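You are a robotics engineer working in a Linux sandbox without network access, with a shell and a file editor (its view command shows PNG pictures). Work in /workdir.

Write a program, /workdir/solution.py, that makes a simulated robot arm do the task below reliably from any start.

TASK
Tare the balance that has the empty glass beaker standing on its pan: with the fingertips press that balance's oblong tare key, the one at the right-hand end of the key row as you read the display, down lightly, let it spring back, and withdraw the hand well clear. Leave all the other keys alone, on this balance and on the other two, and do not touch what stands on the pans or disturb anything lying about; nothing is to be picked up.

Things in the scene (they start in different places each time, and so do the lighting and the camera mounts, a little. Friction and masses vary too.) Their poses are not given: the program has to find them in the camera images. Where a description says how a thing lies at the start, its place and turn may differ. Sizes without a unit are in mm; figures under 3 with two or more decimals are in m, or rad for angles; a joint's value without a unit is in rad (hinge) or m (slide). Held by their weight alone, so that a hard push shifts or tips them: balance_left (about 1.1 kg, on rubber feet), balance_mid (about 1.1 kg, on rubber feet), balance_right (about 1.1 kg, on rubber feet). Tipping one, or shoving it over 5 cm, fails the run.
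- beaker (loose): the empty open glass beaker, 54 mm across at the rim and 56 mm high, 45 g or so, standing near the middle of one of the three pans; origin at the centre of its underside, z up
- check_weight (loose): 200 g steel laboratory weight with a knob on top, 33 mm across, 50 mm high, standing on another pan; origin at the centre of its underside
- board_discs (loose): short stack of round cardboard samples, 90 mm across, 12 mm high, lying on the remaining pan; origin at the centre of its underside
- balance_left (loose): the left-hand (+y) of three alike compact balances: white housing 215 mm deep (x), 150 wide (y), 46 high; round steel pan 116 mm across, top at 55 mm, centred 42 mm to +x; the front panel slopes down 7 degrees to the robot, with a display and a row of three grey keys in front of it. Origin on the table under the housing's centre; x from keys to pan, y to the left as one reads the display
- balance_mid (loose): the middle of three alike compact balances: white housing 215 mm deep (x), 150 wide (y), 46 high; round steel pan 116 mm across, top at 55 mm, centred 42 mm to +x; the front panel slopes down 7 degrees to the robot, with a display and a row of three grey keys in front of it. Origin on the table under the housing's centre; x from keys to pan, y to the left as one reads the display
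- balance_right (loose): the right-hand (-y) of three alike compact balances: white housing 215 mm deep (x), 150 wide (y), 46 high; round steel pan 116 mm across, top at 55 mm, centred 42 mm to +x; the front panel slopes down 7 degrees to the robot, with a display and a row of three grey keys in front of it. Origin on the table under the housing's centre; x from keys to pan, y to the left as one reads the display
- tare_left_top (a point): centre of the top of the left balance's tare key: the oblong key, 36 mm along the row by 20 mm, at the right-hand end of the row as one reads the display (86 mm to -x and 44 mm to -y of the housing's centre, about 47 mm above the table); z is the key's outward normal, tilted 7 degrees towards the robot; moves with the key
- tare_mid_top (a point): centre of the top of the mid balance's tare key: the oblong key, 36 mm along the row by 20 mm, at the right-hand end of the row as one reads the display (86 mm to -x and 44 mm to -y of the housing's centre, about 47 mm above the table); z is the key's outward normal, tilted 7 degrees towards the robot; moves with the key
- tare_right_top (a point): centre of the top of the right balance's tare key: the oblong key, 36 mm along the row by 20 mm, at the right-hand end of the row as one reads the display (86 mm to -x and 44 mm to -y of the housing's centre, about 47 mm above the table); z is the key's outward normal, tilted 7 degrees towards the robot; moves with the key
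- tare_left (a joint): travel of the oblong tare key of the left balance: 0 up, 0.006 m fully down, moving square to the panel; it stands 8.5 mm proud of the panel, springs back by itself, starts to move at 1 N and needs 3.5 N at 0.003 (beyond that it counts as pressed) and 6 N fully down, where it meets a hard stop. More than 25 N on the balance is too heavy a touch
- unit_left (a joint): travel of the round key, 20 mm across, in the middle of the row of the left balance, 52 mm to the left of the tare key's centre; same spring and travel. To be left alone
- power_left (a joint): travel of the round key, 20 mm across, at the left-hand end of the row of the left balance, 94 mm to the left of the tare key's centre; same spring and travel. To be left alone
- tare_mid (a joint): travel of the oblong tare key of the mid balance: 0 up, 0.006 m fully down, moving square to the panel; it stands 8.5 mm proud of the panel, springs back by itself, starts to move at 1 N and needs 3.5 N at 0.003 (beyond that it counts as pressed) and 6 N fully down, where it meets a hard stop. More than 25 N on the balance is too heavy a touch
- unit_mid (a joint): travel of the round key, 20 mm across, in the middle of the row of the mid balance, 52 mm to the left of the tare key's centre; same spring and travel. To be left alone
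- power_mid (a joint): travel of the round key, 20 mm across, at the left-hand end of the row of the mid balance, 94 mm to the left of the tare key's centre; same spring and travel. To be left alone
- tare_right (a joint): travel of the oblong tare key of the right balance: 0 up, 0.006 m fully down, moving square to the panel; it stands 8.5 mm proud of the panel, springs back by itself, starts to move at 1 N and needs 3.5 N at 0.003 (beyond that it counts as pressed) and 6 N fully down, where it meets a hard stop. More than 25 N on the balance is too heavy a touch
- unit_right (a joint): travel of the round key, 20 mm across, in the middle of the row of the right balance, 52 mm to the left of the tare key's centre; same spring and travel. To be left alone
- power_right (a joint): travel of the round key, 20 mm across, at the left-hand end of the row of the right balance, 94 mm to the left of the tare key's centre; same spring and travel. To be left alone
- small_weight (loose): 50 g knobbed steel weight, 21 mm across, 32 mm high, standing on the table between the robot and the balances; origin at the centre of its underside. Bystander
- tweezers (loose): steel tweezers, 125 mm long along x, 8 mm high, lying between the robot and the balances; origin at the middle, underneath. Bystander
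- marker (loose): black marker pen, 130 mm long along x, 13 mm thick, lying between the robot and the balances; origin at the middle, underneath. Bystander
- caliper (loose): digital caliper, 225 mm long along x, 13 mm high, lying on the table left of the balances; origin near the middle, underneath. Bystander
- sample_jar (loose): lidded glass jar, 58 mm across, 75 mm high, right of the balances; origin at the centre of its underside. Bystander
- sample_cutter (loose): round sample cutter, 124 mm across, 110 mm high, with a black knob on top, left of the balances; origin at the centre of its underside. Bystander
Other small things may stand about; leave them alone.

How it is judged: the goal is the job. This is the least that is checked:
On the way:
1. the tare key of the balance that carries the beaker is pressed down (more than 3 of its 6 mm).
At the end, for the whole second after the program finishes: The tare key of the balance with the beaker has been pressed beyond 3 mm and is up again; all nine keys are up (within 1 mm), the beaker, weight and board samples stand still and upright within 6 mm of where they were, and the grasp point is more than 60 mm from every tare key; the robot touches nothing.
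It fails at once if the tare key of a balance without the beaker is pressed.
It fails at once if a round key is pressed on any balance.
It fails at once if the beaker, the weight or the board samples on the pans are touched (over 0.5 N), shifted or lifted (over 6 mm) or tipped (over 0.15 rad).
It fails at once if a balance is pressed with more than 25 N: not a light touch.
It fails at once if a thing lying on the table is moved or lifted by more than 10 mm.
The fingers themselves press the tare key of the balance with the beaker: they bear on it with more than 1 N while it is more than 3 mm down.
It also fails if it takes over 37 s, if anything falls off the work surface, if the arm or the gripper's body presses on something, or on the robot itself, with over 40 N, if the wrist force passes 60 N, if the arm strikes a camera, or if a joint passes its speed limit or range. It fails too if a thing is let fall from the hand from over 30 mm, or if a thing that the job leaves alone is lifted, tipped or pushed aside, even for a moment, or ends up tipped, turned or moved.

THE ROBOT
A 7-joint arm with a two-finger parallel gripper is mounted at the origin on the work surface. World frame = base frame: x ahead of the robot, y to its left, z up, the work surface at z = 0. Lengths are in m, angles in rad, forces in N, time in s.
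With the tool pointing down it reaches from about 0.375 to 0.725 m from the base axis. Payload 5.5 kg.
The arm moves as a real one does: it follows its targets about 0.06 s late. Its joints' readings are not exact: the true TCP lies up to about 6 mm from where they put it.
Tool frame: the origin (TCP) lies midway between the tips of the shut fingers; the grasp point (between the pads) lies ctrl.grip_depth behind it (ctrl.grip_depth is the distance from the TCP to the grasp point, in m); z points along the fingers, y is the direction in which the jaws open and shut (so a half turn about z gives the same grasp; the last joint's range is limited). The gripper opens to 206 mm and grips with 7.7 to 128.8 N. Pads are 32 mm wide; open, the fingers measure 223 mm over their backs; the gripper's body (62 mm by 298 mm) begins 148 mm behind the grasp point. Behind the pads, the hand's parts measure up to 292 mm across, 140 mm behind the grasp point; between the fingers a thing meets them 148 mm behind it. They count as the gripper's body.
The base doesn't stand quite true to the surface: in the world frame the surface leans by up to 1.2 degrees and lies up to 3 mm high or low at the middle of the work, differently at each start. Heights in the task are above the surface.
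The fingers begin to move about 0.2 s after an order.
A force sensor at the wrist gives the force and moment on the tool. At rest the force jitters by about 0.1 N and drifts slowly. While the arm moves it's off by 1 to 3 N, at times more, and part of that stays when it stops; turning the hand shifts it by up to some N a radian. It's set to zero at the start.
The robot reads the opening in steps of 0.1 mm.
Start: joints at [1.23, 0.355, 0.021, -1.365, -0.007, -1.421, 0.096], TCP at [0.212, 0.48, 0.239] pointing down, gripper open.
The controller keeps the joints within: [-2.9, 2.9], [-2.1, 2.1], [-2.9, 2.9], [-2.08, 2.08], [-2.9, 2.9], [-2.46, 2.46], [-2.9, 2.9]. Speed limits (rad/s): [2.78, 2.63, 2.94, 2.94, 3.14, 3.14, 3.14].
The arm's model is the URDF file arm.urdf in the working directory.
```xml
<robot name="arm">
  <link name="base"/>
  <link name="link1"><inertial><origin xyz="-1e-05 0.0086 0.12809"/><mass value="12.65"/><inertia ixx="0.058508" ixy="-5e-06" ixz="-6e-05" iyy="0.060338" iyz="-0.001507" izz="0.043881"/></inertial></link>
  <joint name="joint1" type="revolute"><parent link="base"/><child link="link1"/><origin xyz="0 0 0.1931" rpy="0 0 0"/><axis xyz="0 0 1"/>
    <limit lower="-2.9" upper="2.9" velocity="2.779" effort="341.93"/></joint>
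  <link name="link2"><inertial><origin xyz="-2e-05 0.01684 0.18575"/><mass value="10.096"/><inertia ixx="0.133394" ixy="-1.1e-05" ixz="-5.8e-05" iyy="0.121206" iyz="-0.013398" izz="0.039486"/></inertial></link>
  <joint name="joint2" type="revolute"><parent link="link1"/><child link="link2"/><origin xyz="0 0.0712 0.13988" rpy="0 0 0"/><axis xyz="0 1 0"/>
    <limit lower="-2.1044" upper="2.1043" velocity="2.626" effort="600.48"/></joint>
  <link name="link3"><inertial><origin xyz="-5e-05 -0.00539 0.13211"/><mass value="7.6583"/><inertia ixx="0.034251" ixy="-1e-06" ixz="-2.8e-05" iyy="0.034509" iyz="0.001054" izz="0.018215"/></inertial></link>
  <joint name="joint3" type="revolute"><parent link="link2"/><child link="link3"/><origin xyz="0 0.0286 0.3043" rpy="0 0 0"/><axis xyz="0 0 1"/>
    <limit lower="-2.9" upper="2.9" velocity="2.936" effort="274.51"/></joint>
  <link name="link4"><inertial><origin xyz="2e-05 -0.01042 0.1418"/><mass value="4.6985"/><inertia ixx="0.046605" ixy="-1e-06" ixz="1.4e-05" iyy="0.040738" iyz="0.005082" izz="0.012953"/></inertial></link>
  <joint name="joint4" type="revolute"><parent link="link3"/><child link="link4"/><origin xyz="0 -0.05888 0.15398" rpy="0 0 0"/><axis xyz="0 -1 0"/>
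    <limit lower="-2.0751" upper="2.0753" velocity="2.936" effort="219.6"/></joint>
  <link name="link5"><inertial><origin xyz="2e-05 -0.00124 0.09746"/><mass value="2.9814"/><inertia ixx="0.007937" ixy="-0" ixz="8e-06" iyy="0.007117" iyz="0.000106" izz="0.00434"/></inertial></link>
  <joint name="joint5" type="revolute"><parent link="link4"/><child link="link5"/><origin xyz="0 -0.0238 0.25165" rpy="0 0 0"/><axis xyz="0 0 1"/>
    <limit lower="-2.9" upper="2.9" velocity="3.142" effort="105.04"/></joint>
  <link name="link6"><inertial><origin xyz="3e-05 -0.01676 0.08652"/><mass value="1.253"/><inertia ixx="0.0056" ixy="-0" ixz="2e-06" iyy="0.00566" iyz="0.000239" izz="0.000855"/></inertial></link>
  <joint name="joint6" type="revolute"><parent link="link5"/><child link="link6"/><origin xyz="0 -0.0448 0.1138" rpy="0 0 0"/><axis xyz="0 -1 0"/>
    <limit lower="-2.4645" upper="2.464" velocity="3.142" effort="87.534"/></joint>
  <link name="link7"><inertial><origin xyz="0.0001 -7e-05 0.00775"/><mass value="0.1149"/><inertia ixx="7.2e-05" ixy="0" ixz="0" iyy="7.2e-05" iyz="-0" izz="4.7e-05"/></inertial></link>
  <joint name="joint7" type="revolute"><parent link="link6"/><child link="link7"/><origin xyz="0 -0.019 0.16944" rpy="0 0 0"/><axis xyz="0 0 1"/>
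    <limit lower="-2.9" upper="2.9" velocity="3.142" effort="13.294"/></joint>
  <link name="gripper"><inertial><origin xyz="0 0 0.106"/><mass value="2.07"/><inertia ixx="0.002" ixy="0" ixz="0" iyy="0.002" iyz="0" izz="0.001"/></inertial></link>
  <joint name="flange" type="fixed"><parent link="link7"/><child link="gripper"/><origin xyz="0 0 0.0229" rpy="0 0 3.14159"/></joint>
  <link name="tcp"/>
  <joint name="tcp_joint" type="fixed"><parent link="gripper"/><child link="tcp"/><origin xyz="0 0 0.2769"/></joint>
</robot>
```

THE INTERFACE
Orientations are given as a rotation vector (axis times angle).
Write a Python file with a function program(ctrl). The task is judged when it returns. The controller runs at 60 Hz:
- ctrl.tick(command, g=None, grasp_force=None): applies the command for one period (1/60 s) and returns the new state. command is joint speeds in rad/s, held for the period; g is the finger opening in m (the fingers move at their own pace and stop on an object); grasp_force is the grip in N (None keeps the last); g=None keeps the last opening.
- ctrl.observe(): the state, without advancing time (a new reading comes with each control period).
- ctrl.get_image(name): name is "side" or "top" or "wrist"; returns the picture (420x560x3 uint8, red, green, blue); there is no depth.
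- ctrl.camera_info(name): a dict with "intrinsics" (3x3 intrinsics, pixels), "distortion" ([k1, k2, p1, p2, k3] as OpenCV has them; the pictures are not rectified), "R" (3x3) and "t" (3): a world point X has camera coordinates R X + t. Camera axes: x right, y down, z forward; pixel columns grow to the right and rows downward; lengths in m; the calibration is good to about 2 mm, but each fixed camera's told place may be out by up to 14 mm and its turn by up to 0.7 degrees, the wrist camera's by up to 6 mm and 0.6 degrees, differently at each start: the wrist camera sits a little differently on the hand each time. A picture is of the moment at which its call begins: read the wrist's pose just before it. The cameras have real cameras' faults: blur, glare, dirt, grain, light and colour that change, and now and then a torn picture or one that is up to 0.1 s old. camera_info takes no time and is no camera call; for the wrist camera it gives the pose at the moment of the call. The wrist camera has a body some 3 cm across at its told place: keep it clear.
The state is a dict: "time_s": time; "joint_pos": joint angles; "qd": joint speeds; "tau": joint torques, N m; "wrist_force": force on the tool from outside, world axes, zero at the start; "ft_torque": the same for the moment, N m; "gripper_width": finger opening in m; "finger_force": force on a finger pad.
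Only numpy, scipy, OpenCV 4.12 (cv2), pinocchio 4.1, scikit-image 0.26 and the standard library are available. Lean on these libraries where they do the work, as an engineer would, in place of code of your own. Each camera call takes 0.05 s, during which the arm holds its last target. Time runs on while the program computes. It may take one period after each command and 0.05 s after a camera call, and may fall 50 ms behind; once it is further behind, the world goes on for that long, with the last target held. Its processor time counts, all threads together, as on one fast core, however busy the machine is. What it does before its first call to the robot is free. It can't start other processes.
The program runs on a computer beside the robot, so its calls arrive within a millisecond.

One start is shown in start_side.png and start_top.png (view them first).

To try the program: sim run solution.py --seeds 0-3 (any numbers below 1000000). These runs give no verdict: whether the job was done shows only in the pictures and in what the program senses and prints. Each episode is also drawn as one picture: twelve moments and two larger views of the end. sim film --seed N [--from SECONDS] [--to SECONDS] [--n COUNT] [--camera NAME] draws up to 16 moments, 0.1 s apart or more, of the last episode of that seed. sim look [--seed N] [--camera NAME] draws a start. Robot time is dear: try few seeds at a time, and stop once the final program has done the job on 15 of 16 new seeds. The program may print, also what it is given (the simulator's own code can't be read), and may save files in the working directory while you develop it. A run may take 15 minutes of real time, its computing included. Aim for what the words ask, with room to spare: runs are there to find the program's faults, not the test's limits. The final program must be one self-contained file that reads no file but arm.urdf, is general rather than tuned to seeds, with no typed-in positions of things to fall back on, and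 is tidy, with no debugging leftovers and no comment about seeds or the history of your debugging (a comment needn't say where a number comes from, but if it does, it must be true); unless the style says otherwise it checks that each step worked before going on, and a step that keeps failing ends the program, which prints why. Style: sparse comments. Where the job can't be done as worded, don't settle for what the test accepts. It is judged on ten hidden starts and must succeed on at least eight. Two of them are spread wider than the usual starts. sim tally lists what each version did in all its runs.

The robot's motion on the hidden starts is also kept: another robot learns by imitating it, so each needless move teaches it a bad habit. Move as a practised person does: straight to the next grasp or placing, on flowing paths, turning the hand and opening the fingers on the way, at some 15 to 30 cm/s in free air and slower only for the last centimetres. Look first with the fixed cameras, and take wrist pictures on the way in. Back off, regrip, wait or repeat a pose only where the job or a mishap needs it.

View /workdir/start_side.png

View /workdir/start_top.png

```bash
cd /workdir; ls -la; sim --help; nproc; python3 -c "import cv2,pinocchio;print(cv2.__version__)"
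```

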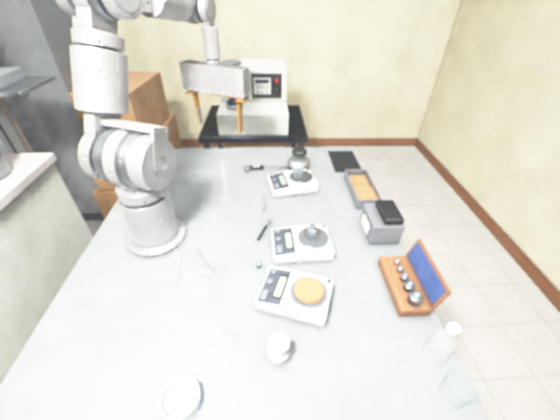

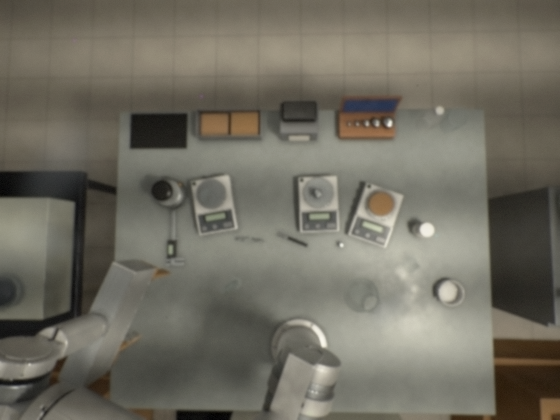

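```text
total 476
drwxr-xr-x  3 agent agent   4096 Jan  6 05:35 .
drwxr-xr-x 23 root  root    4096 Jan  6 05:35 ..
-rw-r--r--  1 agent agent   3490 Jan  1  1970 arm.urdf
drwxr-xr-x  2 agent agent   4096 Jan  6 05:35 pics
-rw-r--r--  1 agent agent 209009 Jan  1  1970 start_side.png
-rw-r--r--  1 agent agent 257807 Jan  1  1970 start_top.png
usage: sim [-h] {run,look,film,tally} ...

positional arguments:
  {run,look,film,tally}

options:
  -h, --help            show this help message and exit
4
4.12.0
```

```bash
cd /workdir; for c in run look film tally; do sim $c --help; done; cat arm.urdf | tail -8; mkdir -p dev
cat > dev/p0.py <<'E'
import numpy as np, cv2, pickle, time
def program(ctrl):
    s=ctrl.observe(); print(s, ctrl.grip_depth, [a for a in dir(ctrl) if a[0]!='_'])
    d={}
    for n in ['top','side','wrist']:
        i=ctrl.camera_info(n); print(n,i); R=np.array(i['R']);print('pos',-R.T@np.array(i['t']))
        d[n]=(i,[ctrl.get_image(n) for k in range(4)])
    pickle.dump(d,open('/workdir/dev/s_%d.pkl'%(abs(d['top'][0]['t'][0])*1e7),'wb'))
E
sim run dev/p0.py --seeds 0; ls dev pics
```

```text
usage: sim run [-h] [--seeds SEEDS] [--film] program

positional arguments:
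  program

options:
  -h, --help     show this help message and exit
  --seeds SEEDS
  --film
usage: sim look [-h] [--seed SEED] [--camera CAMERA]

options:
  -h, --help       show this help message and exit
  --seed SEED
  --camera CAMERA
usage: sim film [-h] [--seed SEED] [--from START] [--to STOP] [--n N]
                [--camera CAMERA]

options:
  -h, --help       show this help message and exit
  --seed SEED
  --from START
  --to STOP
  --n N
  --camera CAMERA
usage: sim tally [-h] [program]

positional arguments:
  program

options:
  -h, --help  show this help message and exit
  <link name="link7"><inertial><origin xyz="0.0001 -7e-05 0.00775"/><mass value="0.1149"/><inertia ixx="7.2e-05" ixy="0" ixz="0" iyy="7.2e-05" iyz="-0" izz="4.7e-05"/></inertial></link>
  <joint name="joint7" type="revolute"><parent link="link6"/><child link="link7"/><origin xyz="0 -0.019 0.16944" rpy="0 0 0"/><axis xyz="0 0 1"/>
    <limit lower="-2.9" upper="2.9" velocity="3.142" effort="13.294"/></joint>
  <link name="gripper"><inertial><origin xyz="0 0 0.106"/><mass value="2.07"/><inertia ixx="0.002" ixy="0" ixz="0" iyy="0.002" iyz="0" izz="0.001"/></inertial></link>
  <joint name="flange" type="fixed"><parent link="link7"/><child link="gripper"/><origin xyz="0 0 0.0229" rpy="0 0 3.14159"/></joint>
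  <link name="tcp"/>
  <joint name="tcp_joint" type="fixed"><parent link="gripper"/><child link="tcp"/><origin xyz="0 0 0.2769"/></joint>
</robot>seed 0: ran (1.9 s)
  peaks (forces smoothed over 0.04 s; joint_speed as a share of its limit): {'wrist_N': 0.09, 'joint_speed': 0.0}
  printed:
    {'time_s': 0.0, 'joint_pos': array([ 1.22949741,  0.35517738,  0.02126974, -1.36591912, -0.0073318 ,
           -1.42150618,  0.09550701]), 'qd': array([-6.98276346e-04, -1.89774863e-04, -5.19586822e-04, -1.08766392e-04,
            2.93095161e-04,  1.13126025e-03,  2.82008318e-05]), 'tau': array([-1.34635942e-01, -7.46660254e+01, -3.89097777e+00,  3.76146014e+01,
           -2.16988303e+00, -1.00749865e-01,  2.82961801e-02]), 'wrist_force': array([0., 0., 0.]), 'ft_torque': array([-0.00350954, -0.0022701 , -0.00527891]), 'finger_force': 0.0, 'gripper_width': 0.205588} 0.0115 ['PlanningError', 'camera_info', 'get_image', 'grip_depth', 'observe', 'tick']
    top {'intrinsics': array([[306.53,   0.  , 284.54],
           [  0.  , 306.53, 218.32],
           [  0.  ,   0.  ,   1.  ]]), 'distortion': array([0., 0., 0., 0., 0.]), 'R': array([[-0.01304503, -0.99986948, -0.00953149],
           [-0.99813102,  0.01359031, -0.05957996],
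           [ 0.05970172,  0.00873646, -0.99817803]]), 't': array([0.03609035, 0.51103415, 1.17867424])}
    pos [0.44018096 0.01884309 1.20731812]
    side {'intrinsics': array([[290.75,   0.  , 284.  ],
           [  0.  , 290.75, 210.75],
           [  0.  ,   0.  ,   1.  ]]), 'distortion': array([-0.0238,  0.    ,  0.    ,  0.    ,  0.    ]), 'R': array([[ 9.98389883e-01, -5.67238093e-02, -2.27268989e-04],
           [-3.54497855e-02, -6.20810201e-01, -7.83158992e-01],
           [ 4.42826704e-02,  7.81906071e-01, -6.21821471e-01]]), 't': array([-0.49969279,  0.0868228 ,  1.13067356])}
    pos [ 0.45189683 -0.85852452  0.77095959]
    wrist {'intrinsics': array([[530.075 ,   0.    , 275.3   ],
           [  0.    , 530.075 , 219.9125],
           [  0.    ,   0.    ,   1.    ]]), 'distortion': array([0.0078, 0.    , 0.    , 0.    , 0.    ]), 'R': array([[ 9.14639822e-01, -4.04269600e-01, -2.94453518e-04],
           [-3.94224292e-01, -8.92073699e-01,  2.20888486e-01],
           [-8.95611743e-02, -2.01917325e-01, -9.75299026e-01]]), 't': array([0.0078503 , 0.48412983, 0.61743971])}
    pos [0.23897416 0.5597249  0.49525196]
1 run
dev:
p0.py
s_360903.pkl

pics:
```

```bash
cd /workdir; cat > dev/v0.py <<'E'
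import pickle,cv2,numpy as np,pinocchio as pin
np.set_printoptions(precision=4,suppress=True)
d=pickle.load(open('dev/s_360903.pkl','rb'))
t=np.mean(d['top'][1],0).astype('u1')[140:290,150:450]; s=np.mean(d['side'][1],0).astype('u1')[145:345,220:380]
t=cv2.resize(t,None,fx=4,fy=4,interpolation=cv2.INTER_CUBIC); s=cv2.resize(s,None,fx=4,fy=4,interpolation=cv2.INTER_CUBIC)
o=np.zeros((1400,1200,3),'u1');o[:600]=t;o[600:,:640]=s;o[600:1020,640:]=d['wrist'][1][0]
cv2.imwrite('dev/a.png',o[...,::-1])
m=pin.buildModelFromUrdf('arm.urdf');D=m.createData()
q=np.array([ 1.22949741,  0.35517738,  0.02126974, -1.36591912, -0.0073318 ,-1.42150618,  0.09550701])
pin.framesForwardKinematics(m,D,q);T=D.oMf[m.getFrameId('tcp')];print(T)
i=d['wrist'][0];C=pin.SE3(i['R'],i['t']).inverse();print(T.inverse()*C)
E
python3 dev/v0.py; for s in 1 2 3 4 5 6; do sim look --seed $s; done; ls pics
```

View /workdir/dev/a.png

```text
  R =
    0.403888     0.914808 -0.000432952
    0.914808    -0.403888  -0.00083847
-0.000941903 -5.74199e-05           -1
  p = 0.211842 0.479954 0.238103

  R =
 -0.00041652    -0.975507     -0.21997
           1 -0.000354091 -0.000323232
 0.000237426     -0.21997     0.975507
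  p =  0.0836915 -0.0074131  -0.257227

picture: /workdir/pics/look_1.png
picture: /workdir/pics/look_2.png
picture: /workdir/pics/look_3.png
picture: /workdir/pics/look_4.png
picture: /workdir/pics/look_5.png
picture: /workdir/pics/look_6.png
look_1.png
look_2.png
look_3.png
look_4.png
look_5.png
look_6.png
```

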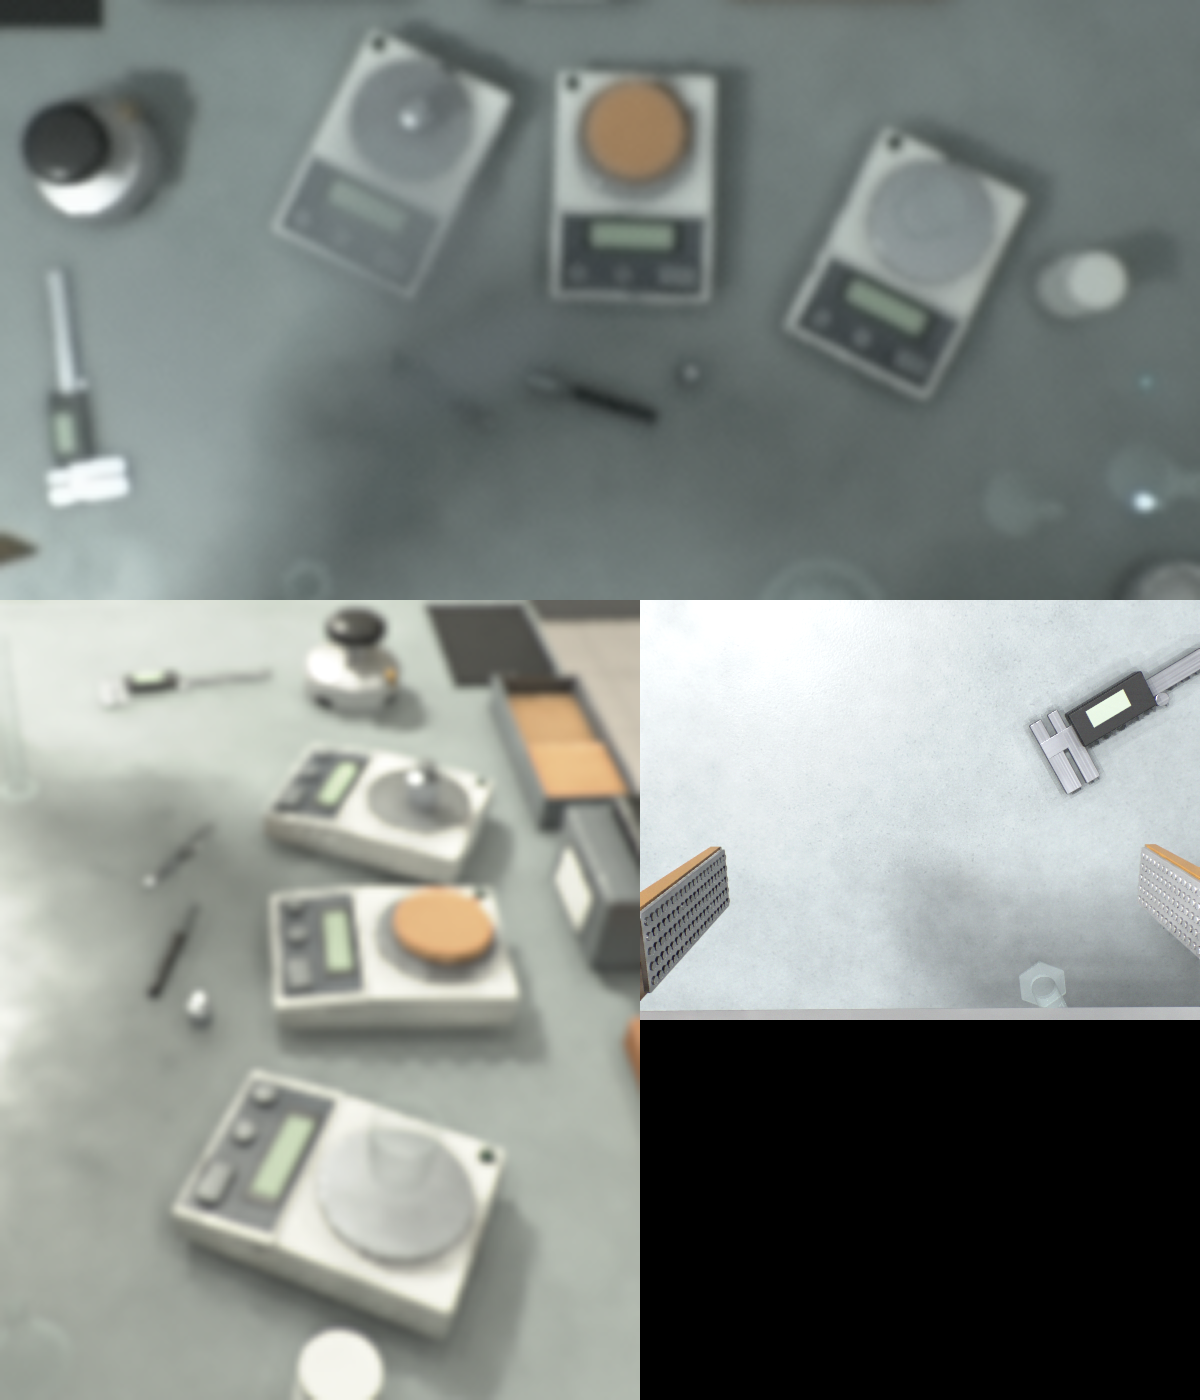

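```bash
cd /workdir; python3 -c "
import cv2,numpy as np
I=[cv2.imread('pics/look_%d.png'%s) for s in range(1,7)];print(I[0].shape)
cv2.imwrite('dev/a.png',np.vstack([np.hstack(I[i:i+2]) for i in (0,2,4)]))"; sim look --seed 1 --camera top;  sim look --seed 1 --camera wrist
```

View /workdir/dev/a.png

```text
(420, 560, 3)
picture: /workdir/pics/look_7.png
picture: /workdir/pics/look_8.png
```

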